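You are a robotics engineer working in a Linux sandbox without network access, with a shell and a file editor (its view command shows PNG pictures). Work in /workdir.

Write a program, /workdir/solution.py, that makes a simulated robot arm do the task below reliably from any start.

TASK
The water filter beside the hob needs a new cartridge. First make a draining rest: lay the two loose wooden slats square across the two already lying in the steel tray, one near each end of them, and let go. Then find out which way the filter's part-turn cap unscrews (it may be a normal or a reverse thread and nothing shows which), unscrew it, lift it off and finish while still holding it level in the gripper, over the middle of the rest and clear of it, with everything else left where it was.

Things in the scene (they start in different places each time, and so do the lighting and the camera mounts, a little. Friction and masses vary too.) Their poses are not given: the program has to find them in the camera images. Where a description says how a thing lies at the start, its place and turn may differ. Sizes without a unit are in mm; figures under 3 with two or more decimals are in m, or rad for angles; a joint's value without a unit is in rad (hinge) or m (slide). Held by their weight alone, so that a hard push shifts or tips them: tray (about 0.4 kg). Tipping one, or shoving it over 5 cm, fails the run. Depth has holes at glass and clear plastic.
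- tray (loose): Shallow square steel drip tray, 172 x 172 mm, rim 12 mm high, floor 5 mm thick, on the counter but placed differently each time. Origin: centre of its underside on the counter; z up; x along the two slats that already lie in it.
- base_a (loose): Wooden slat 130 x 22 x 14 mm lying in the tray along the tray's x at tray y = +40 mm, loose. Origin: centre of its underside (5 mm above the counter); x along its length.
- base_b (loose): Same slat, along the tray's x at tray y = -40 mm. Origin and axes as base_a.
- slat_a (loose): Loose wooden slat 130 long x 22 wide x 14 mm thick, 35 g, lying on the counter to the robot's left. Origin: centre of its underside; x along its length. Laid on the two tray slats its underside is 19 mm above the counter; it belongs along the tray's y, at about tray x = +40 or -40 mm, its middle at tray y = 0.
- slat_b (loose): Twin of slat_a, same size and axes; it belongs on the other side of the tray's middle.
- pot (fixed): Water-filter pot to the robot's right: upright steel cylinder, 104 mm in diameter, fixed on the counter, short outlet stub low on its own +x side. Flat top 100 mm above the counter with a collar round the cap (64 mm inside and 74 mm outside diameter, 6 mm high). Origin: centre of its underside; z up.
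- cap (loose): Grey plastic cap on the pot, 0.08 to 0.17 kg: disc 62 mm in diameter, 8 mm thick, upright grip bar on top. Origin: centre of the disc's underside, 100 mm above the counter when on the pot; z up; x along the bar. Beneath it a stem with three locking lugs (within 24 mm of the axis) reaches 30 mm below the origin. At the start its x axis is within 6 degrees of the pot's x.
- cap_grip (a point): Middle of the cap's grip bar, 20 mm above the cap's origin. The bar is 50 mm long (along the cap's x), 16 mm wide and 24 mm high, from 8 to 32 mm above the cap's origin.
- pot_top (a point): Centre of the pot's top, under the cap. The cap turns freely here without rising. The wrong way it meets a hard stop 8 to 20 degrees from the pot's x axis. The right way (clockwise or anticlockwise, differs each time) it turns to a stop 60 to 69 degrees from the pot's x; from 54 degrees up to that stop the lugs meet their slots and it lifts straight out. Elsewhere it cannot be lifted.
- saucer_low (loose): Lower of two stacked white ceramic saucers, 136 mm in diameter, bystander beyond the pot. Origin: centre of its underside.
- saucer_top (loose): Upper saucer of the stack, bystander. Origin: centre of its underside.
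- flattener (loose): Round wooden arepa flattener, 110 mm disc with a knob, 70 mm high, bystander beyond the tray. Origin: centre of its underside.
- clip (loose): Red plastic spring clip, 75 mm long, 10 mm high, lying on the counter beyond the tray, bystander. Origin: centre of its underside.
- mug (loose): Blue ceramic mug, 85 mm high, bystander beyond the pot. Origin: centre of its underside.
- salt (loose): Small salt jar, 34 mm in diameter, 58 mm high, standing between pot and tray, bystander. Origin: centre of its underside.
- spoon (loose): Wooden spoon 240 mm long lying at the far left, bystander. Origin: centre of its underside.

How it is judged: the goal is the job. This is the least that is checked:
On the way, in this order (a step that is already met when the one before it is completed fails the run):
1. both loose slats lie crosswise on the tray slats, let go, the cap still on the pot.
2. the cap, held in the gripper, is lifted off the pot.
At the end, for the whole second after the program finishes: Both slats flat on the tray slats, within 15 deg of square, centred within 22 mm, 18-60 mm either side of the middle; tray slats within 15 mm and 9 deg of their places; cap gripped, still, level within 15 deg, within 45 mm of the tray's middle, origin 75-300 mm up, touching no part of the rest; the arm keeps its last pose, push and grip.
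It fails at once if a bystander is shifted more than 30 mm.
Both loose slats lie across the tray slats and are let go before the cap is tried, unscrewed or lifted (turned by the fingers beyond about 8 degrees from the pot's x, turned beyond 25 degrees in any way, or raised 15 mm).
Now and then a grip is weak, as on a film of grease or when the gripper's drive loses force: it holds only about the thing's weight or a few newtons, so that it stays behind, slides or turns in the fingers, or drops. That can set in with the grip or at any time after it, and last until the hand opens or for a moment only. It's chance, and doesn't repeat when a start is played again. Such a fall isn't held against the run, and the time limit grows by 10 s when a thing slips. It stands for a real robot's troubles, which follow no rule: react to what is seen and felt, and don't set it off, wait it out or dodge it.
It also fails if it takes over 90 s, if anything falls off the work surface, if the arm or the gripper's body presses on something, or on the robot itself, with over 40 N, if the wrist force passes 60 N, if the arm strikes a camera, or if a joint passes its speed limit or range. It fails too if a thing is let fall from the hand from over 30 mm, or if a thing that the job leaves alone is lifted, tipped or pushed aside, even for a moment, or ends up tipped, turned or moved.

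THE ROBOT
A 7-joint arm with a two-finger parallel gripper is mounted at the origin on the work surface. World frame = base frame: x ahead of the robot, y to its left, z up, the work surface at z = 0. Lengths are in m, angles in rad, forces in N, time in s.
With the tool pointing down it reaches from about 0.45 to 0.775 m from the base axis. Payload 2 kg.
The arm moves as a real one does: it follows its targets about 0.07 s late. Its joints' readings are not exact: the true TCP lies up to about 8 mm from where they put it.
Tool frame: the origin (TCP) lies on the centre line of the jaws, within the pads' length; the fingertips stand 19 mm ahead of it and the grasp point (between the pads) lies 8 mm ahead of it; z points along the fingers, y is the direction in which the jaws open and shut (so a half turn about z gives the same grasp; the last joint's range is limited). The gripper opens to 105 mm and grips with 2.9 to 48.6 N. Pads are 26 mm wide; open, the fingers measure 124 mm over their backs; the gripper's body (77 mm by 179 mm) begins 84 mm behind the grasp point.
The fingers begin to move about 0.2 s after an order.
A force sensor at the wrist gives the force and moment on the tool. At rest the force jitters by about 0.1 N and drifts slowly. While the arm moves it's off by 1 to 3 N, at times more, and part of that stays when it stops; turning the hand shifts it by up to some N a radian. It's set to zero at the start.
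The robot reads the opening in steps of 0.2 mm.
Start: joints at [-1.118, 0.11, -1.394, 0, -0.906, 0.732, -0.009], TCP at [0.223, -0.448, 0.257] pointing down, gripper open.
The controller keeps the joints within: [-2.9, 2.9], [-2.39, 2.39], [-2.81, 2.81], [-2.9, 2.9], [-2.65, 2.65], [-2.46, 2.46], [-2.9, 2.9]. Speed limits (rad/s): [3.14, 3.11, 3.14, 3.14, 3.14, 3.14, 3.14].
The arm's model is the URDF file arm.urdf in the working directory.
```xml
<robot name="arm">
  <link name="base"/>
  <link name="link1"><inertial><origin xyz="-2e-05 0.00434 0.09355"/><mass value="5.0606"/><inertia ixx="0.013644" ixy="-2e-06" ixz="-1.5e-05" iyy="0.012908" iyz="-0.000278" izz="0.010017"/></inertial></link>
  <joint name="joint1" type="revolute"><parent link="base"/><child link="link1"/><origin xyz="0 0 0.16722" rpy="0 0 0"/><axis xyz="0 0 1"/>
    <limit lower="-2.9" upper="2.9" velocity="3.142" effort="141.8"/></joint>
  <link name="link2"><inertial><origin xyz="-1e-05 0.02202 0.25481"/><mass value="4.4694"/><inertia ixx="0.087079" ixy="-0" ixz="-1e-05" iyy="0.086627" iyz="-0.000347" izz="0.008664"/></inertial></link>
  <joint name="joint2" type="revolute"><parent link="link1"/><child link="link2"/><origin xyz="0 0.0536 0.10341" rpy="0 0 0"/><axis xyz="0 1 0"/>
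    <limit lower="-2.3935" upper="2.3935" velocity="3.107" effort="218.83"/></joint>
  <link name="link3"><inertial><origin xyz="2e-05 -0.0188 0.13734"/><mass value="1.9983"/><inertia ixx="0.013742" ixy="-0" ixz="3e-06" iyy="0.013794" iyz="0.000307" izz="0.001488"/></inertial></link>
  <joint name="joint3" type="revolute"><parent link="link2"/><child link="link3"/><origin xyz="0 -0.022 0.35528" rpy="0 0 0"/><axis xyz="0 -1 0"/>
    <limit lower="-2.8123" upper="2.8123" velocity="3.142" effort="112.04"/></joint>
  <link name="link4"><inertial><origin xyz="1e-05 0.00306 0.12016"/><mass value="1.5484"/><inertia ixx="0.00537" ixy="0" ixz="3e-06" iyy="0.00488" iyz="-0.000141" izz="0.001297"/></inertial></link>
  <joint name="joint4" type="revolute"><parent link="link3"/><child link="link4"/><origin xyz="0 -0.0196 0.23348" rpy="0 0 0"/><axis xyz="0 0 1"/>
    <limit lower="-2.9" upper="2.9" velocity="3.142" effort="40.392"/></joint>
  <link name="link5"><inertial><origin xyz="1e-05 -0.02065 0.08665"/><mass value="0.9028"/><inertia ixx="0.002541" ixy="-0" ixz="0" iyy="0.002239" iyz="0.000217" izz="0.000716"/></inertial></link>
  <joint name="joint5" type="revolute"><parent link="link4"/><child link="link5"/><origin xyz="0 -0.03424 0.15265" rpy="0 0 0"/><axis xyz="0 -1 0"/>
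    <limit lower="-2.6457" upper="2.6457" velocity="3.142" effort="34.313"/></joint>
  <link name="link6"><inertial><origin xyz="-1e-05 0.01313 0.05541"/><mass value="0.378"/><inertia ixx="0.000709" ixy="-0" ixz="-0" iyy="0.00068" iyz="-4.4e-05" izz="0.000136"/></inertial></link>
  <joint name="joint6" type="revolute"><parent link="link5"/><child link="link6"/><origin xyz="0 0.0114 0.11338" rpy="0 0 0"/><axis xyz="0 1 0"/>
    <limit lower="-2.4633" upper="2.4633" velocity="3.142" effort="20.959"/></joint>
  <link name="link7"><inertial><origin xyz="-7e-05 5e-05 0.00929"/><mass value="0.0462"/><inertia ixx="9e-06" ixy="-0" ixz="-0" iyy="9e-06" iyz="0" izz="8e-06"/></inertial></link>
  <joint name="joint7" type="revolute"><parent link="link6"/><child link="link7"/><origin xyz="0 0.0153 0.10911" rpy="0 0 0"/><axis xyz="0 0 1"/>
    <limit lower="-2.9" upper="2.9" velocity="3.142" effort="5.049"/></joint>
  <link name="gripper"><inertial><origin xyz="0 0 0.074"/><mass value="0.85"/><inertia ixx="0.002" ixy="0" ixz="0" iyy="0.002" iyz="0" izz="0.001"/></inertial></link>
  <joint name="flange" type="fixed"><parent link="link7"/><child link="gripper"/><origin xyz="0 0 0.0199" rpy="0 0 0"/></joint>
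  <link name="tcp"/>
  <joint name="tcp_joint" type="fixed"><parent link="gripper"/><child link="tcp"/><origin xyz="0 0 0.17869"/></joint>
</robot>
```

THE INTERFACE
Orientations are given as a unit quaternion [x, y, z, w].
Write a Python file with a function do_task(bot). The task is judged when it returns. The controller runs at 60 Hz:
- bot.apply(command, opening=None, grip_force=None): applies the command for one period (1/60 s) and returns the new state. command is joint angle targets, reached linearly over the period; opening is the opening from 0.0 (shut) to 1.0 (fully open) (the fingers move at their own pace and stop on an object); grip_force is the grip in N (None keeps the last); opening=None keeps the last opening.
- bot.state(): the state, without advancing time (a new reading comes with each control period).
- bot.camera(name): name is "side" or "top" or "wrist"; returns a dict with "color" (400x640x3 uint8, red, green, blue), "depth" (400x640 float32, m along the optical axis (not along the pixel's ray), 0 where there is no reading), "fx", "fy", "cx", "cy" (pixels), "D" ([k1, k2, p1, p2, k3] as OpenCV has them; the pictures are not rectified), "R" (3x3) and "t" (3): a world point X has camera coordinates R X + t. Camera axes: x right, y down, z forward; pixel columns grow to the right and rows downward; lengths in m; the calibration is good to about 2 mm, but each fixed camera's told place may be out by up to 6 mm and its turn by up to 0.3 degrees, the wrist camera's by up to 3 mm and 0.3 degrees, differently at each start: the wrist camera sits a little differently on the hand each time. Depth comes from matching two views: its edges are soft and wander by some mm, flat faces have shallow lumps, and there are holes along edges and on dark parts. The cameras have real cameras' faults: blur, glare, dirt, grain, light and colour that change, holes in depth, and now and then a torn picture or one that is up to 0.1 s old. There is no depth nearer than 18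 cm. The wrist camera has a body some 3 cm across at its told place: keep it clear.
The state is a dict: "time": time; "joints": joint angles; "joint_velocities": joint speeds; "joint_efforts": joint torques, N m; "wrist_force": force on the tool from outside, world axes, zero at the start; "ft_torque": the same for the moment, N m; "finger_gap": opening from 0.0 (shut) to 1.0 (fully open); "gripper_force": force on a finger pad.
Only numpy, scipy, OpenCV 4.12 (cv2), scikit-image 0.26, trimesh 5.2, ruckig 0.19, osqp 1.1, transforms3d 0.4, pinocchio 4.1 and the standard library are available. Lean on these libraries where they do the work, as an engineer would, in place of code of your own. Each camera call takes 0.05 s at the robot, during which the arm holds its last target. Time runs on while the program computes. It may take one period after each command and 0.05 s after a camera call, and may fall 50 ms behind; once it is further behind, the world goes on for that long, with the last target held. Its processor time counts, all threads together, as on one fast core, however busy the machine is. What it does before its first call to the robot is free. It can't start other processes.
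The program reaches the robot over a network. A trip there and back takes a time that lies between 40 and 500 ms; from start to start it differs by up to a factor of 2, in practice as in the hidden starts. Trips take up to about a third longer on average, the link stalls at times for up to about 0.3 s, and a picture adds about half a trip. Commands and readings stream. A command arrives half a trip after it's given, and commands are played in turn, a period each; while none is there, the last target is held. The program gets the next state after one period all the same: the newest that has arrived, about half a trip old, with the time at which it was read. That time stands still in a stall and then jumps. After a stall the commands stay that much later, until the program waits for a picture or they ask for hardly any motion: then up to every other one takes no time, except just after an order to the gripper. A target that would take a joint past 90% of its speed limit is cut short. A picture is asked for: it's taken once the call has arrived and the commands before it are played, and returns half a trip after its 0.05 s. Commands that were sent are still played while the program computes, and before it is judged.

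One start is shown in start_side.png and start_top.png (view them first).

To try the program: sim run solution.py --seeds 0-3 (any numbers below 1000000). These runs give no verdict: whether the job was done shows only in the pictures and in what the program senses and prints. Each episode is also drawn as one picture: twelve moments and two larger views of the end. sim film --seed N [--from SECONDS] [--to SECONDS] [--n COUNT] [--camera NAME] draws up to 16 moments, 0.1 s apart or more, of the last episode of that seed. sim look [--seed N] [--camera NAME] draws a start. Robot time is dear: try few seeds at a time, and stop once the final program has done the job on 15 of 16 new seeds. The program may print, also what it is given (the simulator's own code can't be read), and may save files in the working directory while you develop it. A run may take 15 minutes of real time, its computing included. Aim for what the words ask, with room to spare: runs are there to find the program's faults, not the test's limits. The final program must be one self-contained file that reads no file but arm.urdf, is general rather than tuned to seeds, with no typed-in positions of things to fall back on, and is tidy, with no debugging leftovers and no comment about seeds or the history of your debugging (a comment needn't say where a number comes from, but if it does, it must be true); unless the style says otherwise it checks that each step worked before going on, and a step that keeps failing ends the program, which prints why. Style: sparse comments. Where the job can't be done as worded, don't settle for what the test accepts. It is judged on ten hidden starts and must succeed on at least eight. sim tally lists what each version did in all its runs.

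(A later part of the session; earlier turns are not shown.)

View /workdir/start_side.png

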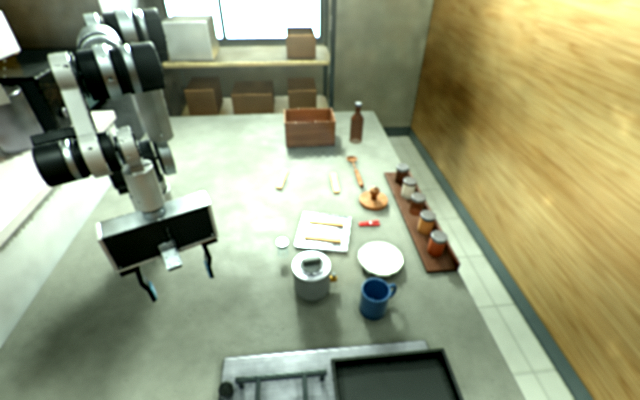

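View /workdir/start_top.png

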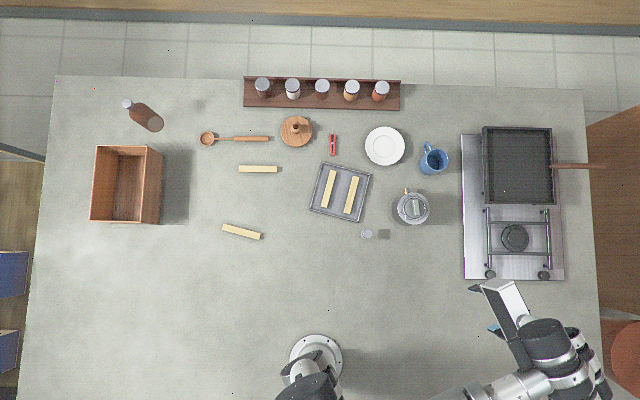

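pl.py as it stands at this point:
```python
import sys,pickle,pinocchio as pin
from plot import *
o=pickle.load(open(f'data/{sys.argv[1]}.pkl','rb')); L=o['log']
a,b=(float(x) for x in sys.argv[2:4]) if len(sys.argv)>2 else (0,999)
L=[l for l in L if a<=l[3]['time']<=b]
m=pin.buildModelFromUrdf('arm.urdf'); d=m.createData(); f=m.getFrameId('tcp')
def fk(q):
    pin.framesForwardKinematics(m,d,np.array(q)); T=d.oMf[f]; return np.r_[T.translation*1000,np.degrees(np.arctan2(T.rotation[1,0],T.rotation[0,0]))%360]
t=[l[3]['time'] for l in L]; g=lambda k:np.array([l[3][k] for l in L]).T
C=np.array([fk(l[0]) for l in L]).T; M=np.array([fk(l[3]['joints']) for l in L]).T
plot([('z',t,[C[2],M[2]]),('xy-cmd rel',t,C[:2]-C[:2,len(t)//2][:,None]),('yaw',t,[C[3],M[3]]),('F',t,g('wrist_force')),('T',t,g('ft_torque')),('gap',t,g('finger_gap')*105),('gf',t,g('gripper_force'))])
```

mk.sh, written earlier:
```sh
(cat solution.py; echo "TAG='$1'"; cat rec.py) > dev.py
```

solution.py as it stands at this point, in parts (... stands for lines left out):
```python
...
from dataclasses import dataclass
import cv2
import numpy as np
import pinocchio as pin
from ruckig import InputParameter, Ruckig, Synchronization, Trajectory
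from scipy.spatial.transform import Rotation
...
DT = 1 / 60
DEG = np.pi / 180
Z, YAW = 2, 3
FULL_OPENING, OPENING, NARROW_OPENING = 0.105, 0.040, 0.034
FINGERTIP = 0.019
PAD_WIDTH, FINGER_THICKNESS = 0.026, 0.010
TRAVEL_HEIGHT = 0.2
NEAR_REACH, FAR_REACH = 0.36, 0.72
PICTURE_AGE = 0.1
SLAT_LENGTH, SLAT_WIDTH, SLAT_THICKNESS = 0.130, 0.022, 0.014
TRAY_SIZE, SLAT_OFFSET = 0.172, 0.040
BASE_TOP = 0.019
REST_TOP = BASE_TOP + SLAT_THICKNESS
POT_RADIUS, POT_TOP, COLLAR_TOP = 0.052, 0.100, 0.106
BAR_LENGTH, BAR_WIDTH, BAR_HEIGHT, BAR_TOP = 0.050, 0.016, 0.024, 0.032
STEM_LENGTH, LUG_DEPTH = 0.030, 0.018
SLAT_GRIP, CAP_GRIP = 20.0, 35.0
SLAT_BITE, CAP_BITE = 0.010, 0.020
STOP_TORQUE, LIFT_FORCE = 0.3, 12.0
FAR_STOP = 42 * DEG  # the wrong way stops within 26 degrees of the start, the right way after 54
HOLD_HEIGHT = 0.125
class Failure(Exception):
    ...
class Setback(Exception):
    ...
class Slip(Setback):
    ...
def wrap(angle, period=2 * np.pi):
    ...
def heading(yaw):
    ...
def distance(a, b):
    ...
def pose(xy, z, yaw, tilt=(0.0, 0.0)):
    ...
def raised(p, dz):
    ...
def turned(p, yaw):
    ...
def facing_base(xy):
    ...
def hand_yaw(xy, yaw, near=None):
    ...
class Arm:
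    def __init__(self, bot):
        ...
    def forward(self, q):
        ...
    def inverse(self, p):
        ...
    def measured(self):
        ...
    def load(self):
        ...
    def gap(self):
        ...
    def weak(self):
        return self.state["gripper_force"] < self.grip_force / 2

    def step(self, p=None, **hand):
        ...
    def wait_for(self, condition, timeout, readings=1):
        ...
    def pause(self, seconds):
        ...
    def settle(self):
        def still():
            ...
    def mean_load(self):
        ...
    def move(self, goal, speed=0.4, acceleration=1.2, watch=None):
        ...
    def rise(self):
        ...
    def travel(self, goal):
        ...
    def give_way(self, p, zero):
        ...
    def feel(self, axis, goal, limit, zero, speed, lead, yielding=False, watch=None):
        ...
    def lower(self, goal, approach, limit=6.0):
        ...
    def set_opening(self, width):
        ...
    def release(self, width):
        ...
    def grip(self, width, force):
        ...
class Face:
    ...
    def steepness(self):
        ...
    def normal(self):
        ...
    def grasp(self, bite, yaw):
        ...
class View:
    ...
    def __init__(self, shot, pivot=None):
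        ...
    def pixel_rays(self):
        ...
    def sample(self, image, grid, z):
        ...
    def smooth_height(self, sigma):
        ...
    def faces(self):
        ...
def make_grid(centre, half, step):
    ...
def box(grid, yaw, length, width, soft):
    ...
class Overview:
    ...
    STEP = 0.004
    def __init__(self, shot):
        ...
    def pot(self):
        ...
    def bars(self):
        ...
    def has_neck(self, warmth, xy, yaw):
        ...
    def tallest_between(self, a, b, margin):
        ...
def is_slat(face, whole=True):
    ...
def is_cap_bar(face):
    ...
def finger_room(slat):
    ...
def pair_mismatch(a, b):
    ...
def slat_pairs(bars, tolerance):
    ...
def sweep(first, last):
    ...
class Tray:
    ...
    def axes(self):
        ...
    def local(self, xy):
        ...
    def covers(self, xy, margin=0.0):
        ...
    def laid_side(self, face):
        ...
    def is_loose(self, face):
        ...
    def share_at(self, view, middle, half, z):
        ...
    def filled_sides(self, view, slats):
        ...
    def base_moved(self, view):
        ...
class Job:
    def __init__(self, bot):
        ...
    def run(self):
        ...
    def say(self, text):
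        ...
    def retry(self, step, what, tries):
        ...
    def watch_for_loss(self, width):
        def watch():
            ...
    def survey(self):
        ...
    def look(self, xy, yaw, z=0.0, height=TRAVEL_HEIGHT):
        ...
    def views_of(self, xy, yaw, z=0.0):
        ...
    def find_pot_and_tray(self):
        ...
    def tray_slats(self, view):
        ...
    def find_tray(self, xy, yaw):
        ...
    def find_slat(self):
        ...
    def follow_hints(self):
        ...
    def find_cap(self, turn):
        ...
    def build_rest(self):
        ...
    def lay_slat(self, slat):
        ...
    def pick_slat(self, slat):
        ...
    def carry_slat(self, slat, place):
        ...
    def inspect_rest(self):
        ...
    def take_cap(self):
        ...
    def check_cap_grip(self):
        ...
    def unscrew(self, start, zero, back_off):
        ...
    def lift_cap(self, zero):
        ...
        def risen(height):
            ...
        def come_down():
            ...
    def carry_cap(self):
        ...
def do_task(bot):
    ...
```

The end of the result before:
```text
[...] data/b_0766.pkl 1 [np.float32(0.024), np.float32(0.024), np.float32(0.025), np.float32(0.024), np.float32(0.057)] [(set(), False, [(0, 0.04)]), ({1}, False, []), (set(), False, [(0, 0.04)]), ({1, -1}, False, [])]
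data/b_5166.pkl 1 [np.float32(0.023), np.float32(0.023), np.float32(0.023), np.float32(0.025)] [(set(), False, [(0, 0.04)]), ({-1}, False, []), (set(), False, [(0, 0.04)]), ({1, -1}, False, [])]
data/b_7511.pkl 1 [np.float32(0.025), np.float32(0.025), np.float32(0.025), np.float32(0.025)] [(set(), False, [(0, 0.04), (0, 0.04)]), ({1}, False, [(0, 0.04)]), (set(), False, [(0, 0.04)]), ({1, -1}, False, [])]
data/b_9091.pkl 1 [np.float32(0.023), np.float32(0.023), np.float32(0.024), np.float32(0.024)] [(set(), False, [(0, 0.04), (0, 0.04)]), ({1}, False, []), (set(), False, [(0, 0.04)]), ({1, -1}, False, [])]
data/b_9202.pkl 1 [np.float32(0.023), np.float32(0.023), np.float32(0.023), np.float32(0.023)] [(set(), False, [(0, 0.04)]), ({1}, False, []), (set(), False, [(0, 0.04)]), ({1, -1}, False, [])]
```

```bash
cd /workdir; sh mk.sh c; sim run dev.py --seeds 28-30; sim run dev.py --seeds 11
```

```text
seed 28: ran (46.01 s, 0.42 s of it while the program computed)
  peaks (forces smoothed over 0.04 s; joint_speed as a share of its limit): {'wrist_N': 10.75, 'joint_speed': 0.53}
  printed:
     30.8 s  both slats lie across the tray
     40.1 s  stop felt +70 degrees from the start
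     44.6 s  the cap is held over the rest
    saved c_5383
    grip@10.3 grip@23.2 WEAK+0.22 grip@36.5
seed 29: ran (50.78 s, 0.42 s of it while the program computed)
  peaks (forces smoothed over 0.04 s; joint_speed as a share of its limit): {'wrist_N': 6.11, 'joint_speed': 0.63}
  printed:
     24.8 s  laying a slat: the slat slipped out of the fingers
     36.1 s  both slats lie across the tray
     44.7 s  stop felt +63 degrees from the start
     49.4 s  the cap is held over the rest
    saved c_9387
    grip@10.4 grip@21.9 WEAK+1.41 back after 0.11 WEAK+1.55 grip@29.7 grip@41.6
seed 30: ran (45.81 s, 0.42 s of it while the program computed)
  peaks (forces smoothed over 0.04 s; joint_speed as a share of its limit): {'wrist_N': 8.5, 'joint_speed': 0.65}
  printed:
     29.0 s  both slats lie across the tray
     35.0 s  stop felt +14 degrees from the start
     39.5 s  stop felt -69 degrees from the start
     44.4 s  the grip on the cap is weak, but it holds
     44.4 s  the cap is held over the rest
    saved c_4078
    grip@9.7 WEAK+0.57 grip@21.6 grip@34.1 WEAK+8.87
seed 28 drawn, picture: /workdir/pics/film_20_28.png
seed 29 drawn, picture: /workdir/pics/film_20_29.png
seed 30 drawn, picture: /workdir/pics/film_20_30.png
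3 run
seed 11: ran (48.9 s, 0.37 s of it while the program computed)
  peaks (forces smoothed over 0.04 s; joint_speed as a share of its limit): {'wrist_N': 10.28, 'joint_speed': 0.51}
  printed:
     31.2 s  both slats lie across the tray
     38.0 s  stop felt +15 degrees from the start
     42.4 s  stop felt -69 degrees from the start
     47.5 s  the cap is held over the rest
    saved c_7992
    grip@11.1 grip@23.9 grip@37.0
seed 11 drawn, picture: /workdir/pics/film_21_11.png
1 run
```

```bash
cd /workdir; python pl.py c_4078 33 46
```

View /workdir/m.png

View /workdir/pics/film_20_30.png

View /workdir/pics/film_20_29.png

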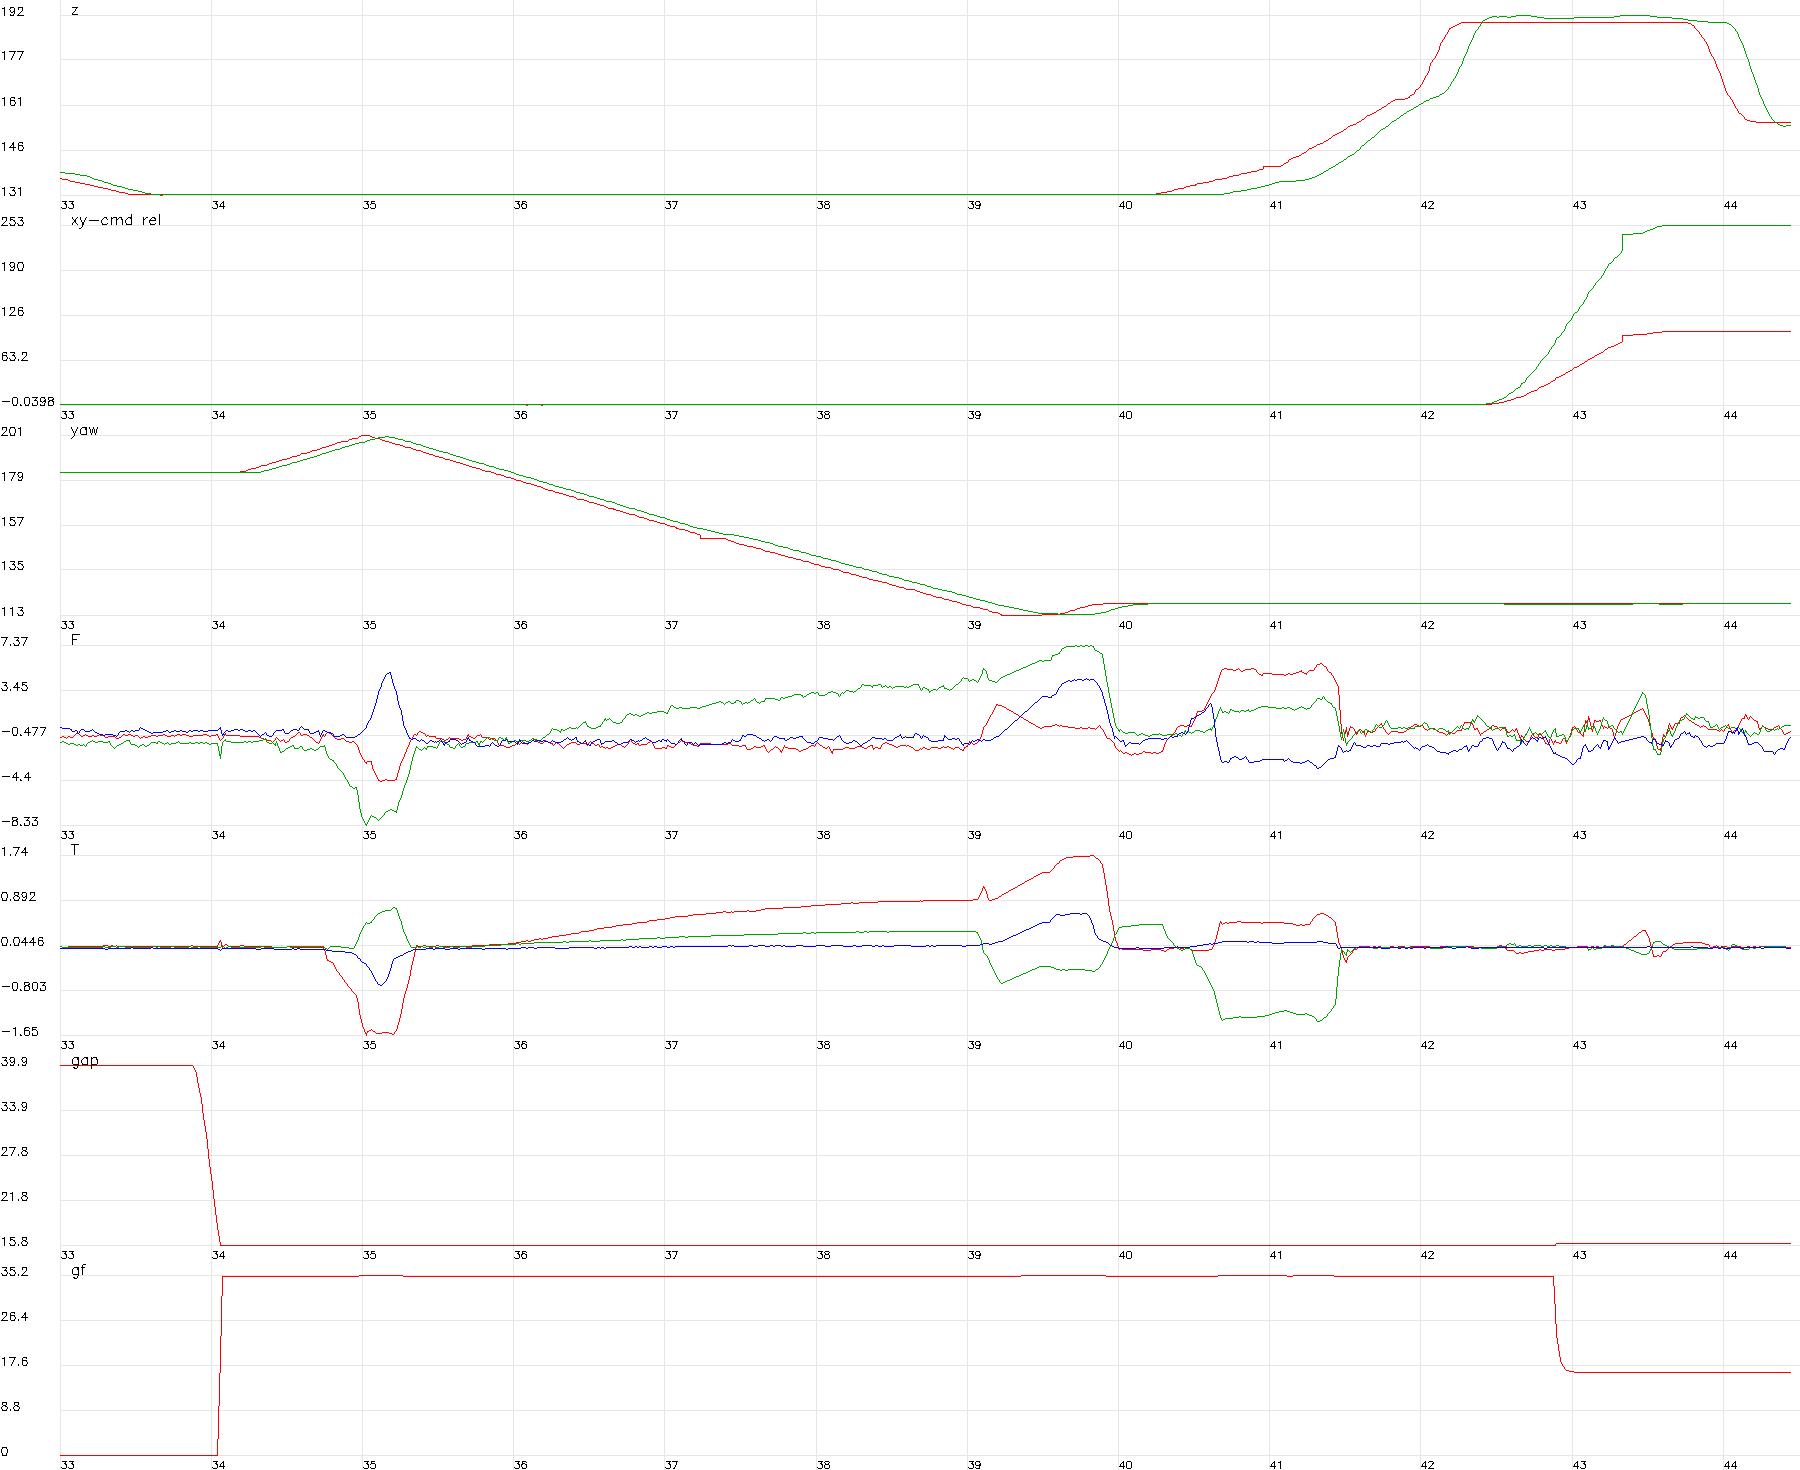

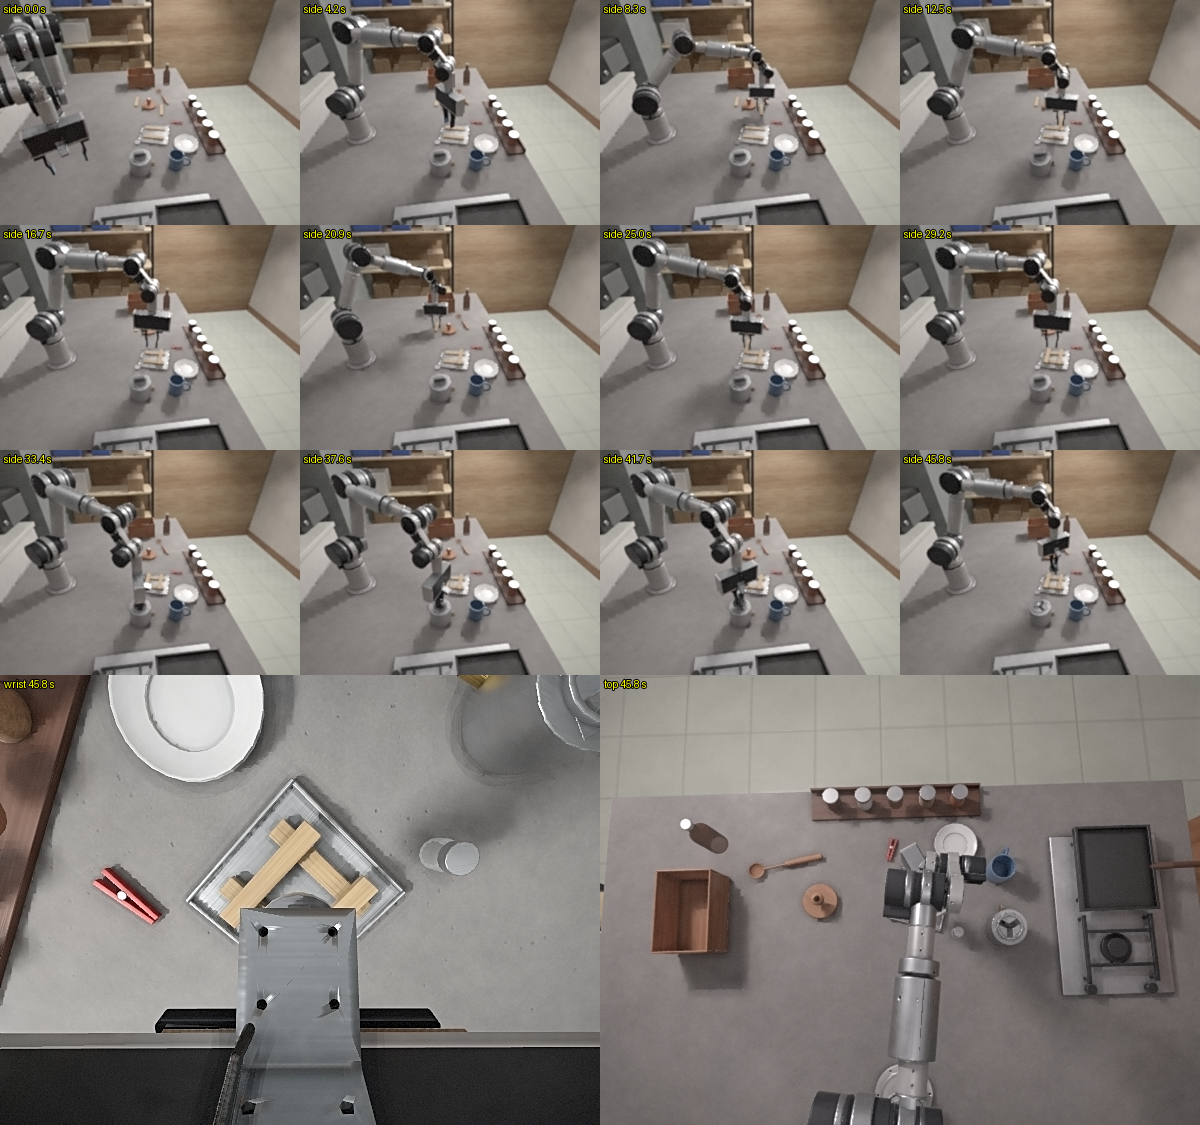

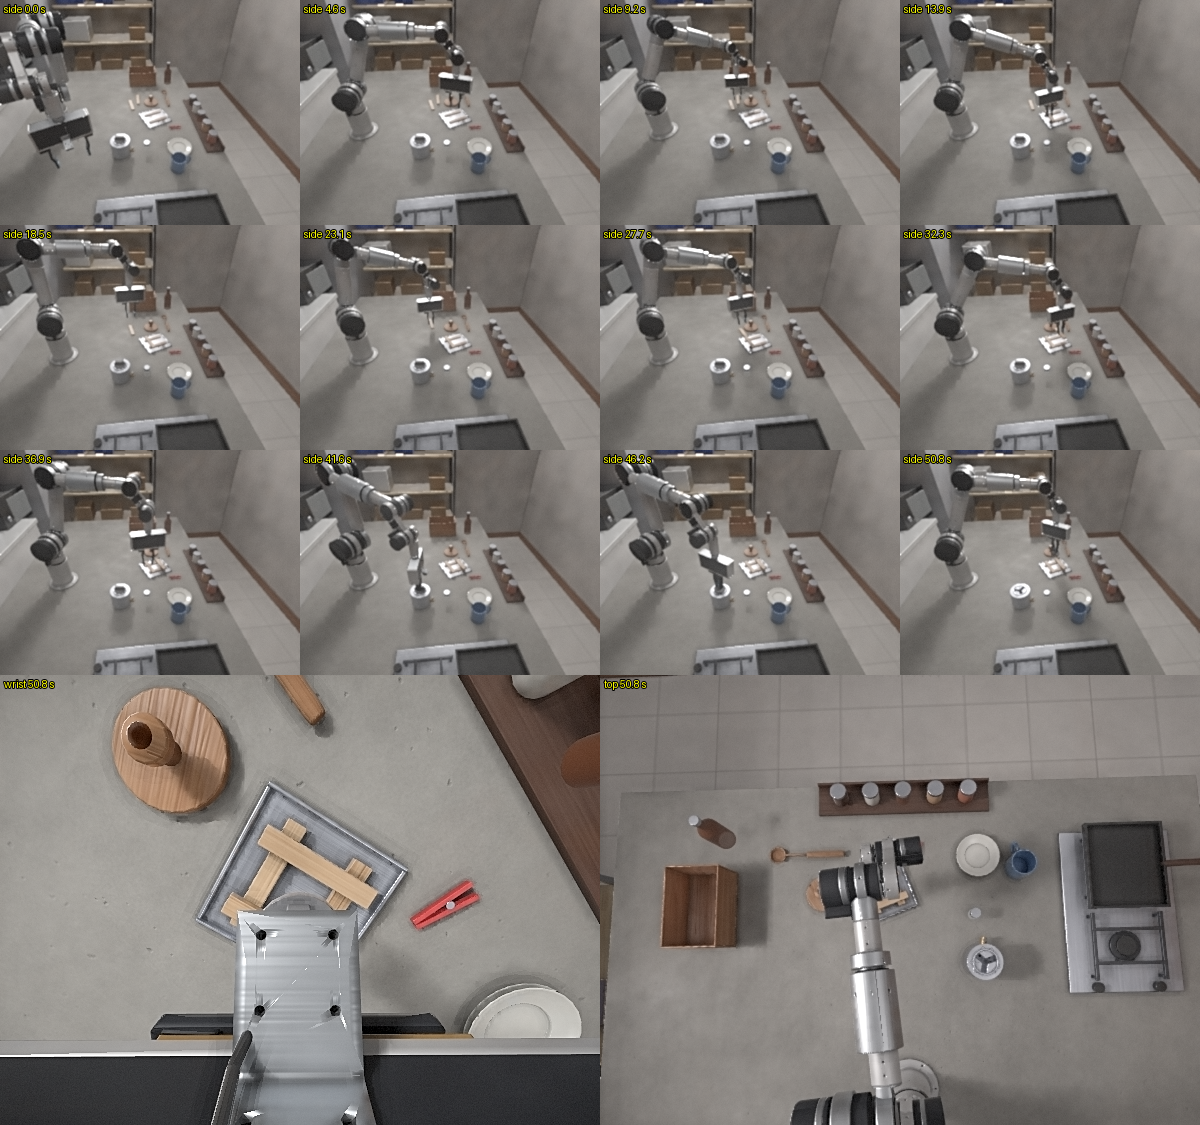

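```bash
cd /workdir; sed -i 's|return self.state\["gripper_force"\] < self.grip_force / 2|return self.state["gripper_force"] < 0.75 * self.grip_force|' solution.py
cat > inj.py <<'E'

def do_task(bot):
    j=Job(bot); arm=j.arm; case=CASE
    drops=list(case[0]); orig=arm.move; ostep=arm.step; st={'n':0}
    def step(p=None,**h):
        if st['n']>0:
            st['n']-=1
            if st['n']==0: h={'opening':0.0}
        if st.get('arm') and case[1] and j.empty_sides==set():
            kind,val=case[1]
            if (kind=='turn' and abs(arm.pose[3]-st['p0'][3])>val*DEG) or (kind in('lift','fall') and arm.pose[2]-st['p0'][2]>val):
                st['arm']=False; print('inject',kind)
                if kind=='fall': h={'opening':.02/.105}; st['n']=18
                else: h={'grip_force':3.0}
        ostep(p,**h)
    arm.step=step
    ogrip=arm.grip
    def grip(w,f):
        ogrip(w,f)
        if w==BAR_WIDTH and 'p0' not in st: st['p0']=arm.pose.copy(); st['arm']=True
    arm.grip=grip
    def move(goal,speed=0.4,acceleration=1.2,watch=None):
        if watch and drops and j.empty_sides and distance(goal,arm.pose)>.1 and len(j.empty_sides)==len(drops):
            d=drops.pop(0); f={}
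            def w():
                watch()
                if not f and distance(goal,arm.pose)<d: f['x']=1; print('inject drop',d); ostep(opening=.024/.105); st['n']=10
            return orig(goal,speed,acceleration,w)
        orig(goal,speed,acceleration,watch)
    arm.move=move
    olay=j.lay_slat
    def lay(s):
        j.say(f'pick {(j.tray.local(s.centre)*1e3).round()} z {s.centre[2]*1e3:.0f} yaw {wrap(s.yaw-j.tray.yaw-np.pi/2,np.pi)/DEG:.0f} slope {s.slope.round(2)} room {finger_room(s)}'); olay(s)
    j.lay_slat=lay
    try: j.run()
    except Failure as f: print('Stopped',f)
E
r(){ (cat solution.py; echo "TAG='i'; CASE=$2"; cat inj.py rec.py) > dev$1.py; sim run dev$1.py --seeds $1; }
r 40 "((.16,.06),('turn',10))"; r 41 "((.13,.10),('lift',.008))"; r 42 "((.09,.14),('fall',.015))"
```

```text
seed 40: ran (50.03 s, 0.83 s of it while the program computed)
  peaks (forces smoothed over 0.04 s; joint_speed as a share of its limit): {'wrist_N': 3.97, 'joint_speed': 0.65}
  printed:
      6.9 s  pick [ 133. -192.] z 14 yaw -11 slope [ 0. -0.] room (0, 0.04)
    inject drop 0.16
     15.0 s  laying a slat: the slat slipped out of the fingers
     17.3 s  pick [147. -13.] z 14 yaw 14 slope [-0.01  0.  ] room (0, 0.04)
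    Stopped no loose slat lying flat can be found
    saved i_4289
    grip@10.1 grip@11.7 WEAK+0.13 grip@20.6
seed 40 drawn, picture: /workdir/pics/film_22_40.png
1 run
seed 41: ran (63.17 s, 0.87 s of it while the program computed)
  peaks (forces smoothed over 0.04 s; joint_speed as a share of its limit): {'wrist_N': 8.53, 'joint_speed': 0.49}
  printed:
      7.3 s  pick [ -72. -185.] z 14 yaw 16 slope [-0.01 -0.  ] room (0, 0.04)
    inject drop 0.13
     16.8 s  laying a slat: the slat slipped out of the fingers
     18.0 s  pick [-47. -75.] z 28 yaw 5 slope [-0.04 -0.19] room (0, 0.04)
     30.3 s  pick [ 138. -121.] z 14 yaw 12 slope [0.01 0.  ] room (0, 0.04)
    inject drop 0.1
     38.4 s  laying a slat: the slat slipped out of the fingers
    Stopped no loose slat lying flat can be found
    saved i_6855
    grip@10.9 grip@12.5 WEAK+0.15 grip@21.4 grip@33.6 WEAK+0.96 back after 0.07 grip@35.2 WEAK+0.14
seed 41 drawn, picture: /workdir/pics/film_23_41.png
1 run
seed 42: ran (70.57 s, 0.49 s of it while the program computed)
  peaks (forces smoothed over 0.04 s; joint_speed as a share of its limit): {'wrist_N': 21.33, 'joint_speed': 0.65}
  printed:
      7.1 s  pick [-121. -245.] z 14 yaw -12 slope [-0.01 -0.  ] room (0, 0.04)
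    inject drop 0.09
     15.2 s  laying a slat: the slat slipped out of the fingers
     16.2 s  pick [-42. -37.] z 33 yaw -3 slope [0.01 0.  ] room (0, 0.04)
     27.5 s  pick [ -22. -359.] z 14 yaw -20 slope [ 0. -0.] room (0, 0.04)
    inject drop 0.14
     36.3 s  laying a slat: the slat slipped out of the fingers
     37.3 s  pick [ 33. -84.] z 27 yaw -19 slope [ 0.05 -0.19] room (0, 0.04)
     47.0 s  both slats lie across the tray
     55.9 s  stop felt +67 degrees from the start
    inject fall
     58.5 s  taking the cap: the grip on the cap has gone weak
     64.2 s  stop felt +66 degrees from the start
     69.2 s  the cap is held over the rest
    saved i_9650
    grip@10.3 grip@12.3 WEAK+0.10 grip@19.6 grip@31.0 grip@33.2 WEAK+0.12 grip@40.8 grip@52.2 grip@58.5 grip@63.5
seed 42 drawn, picture: /workdir/pics/film_24_42.png
1 run
```

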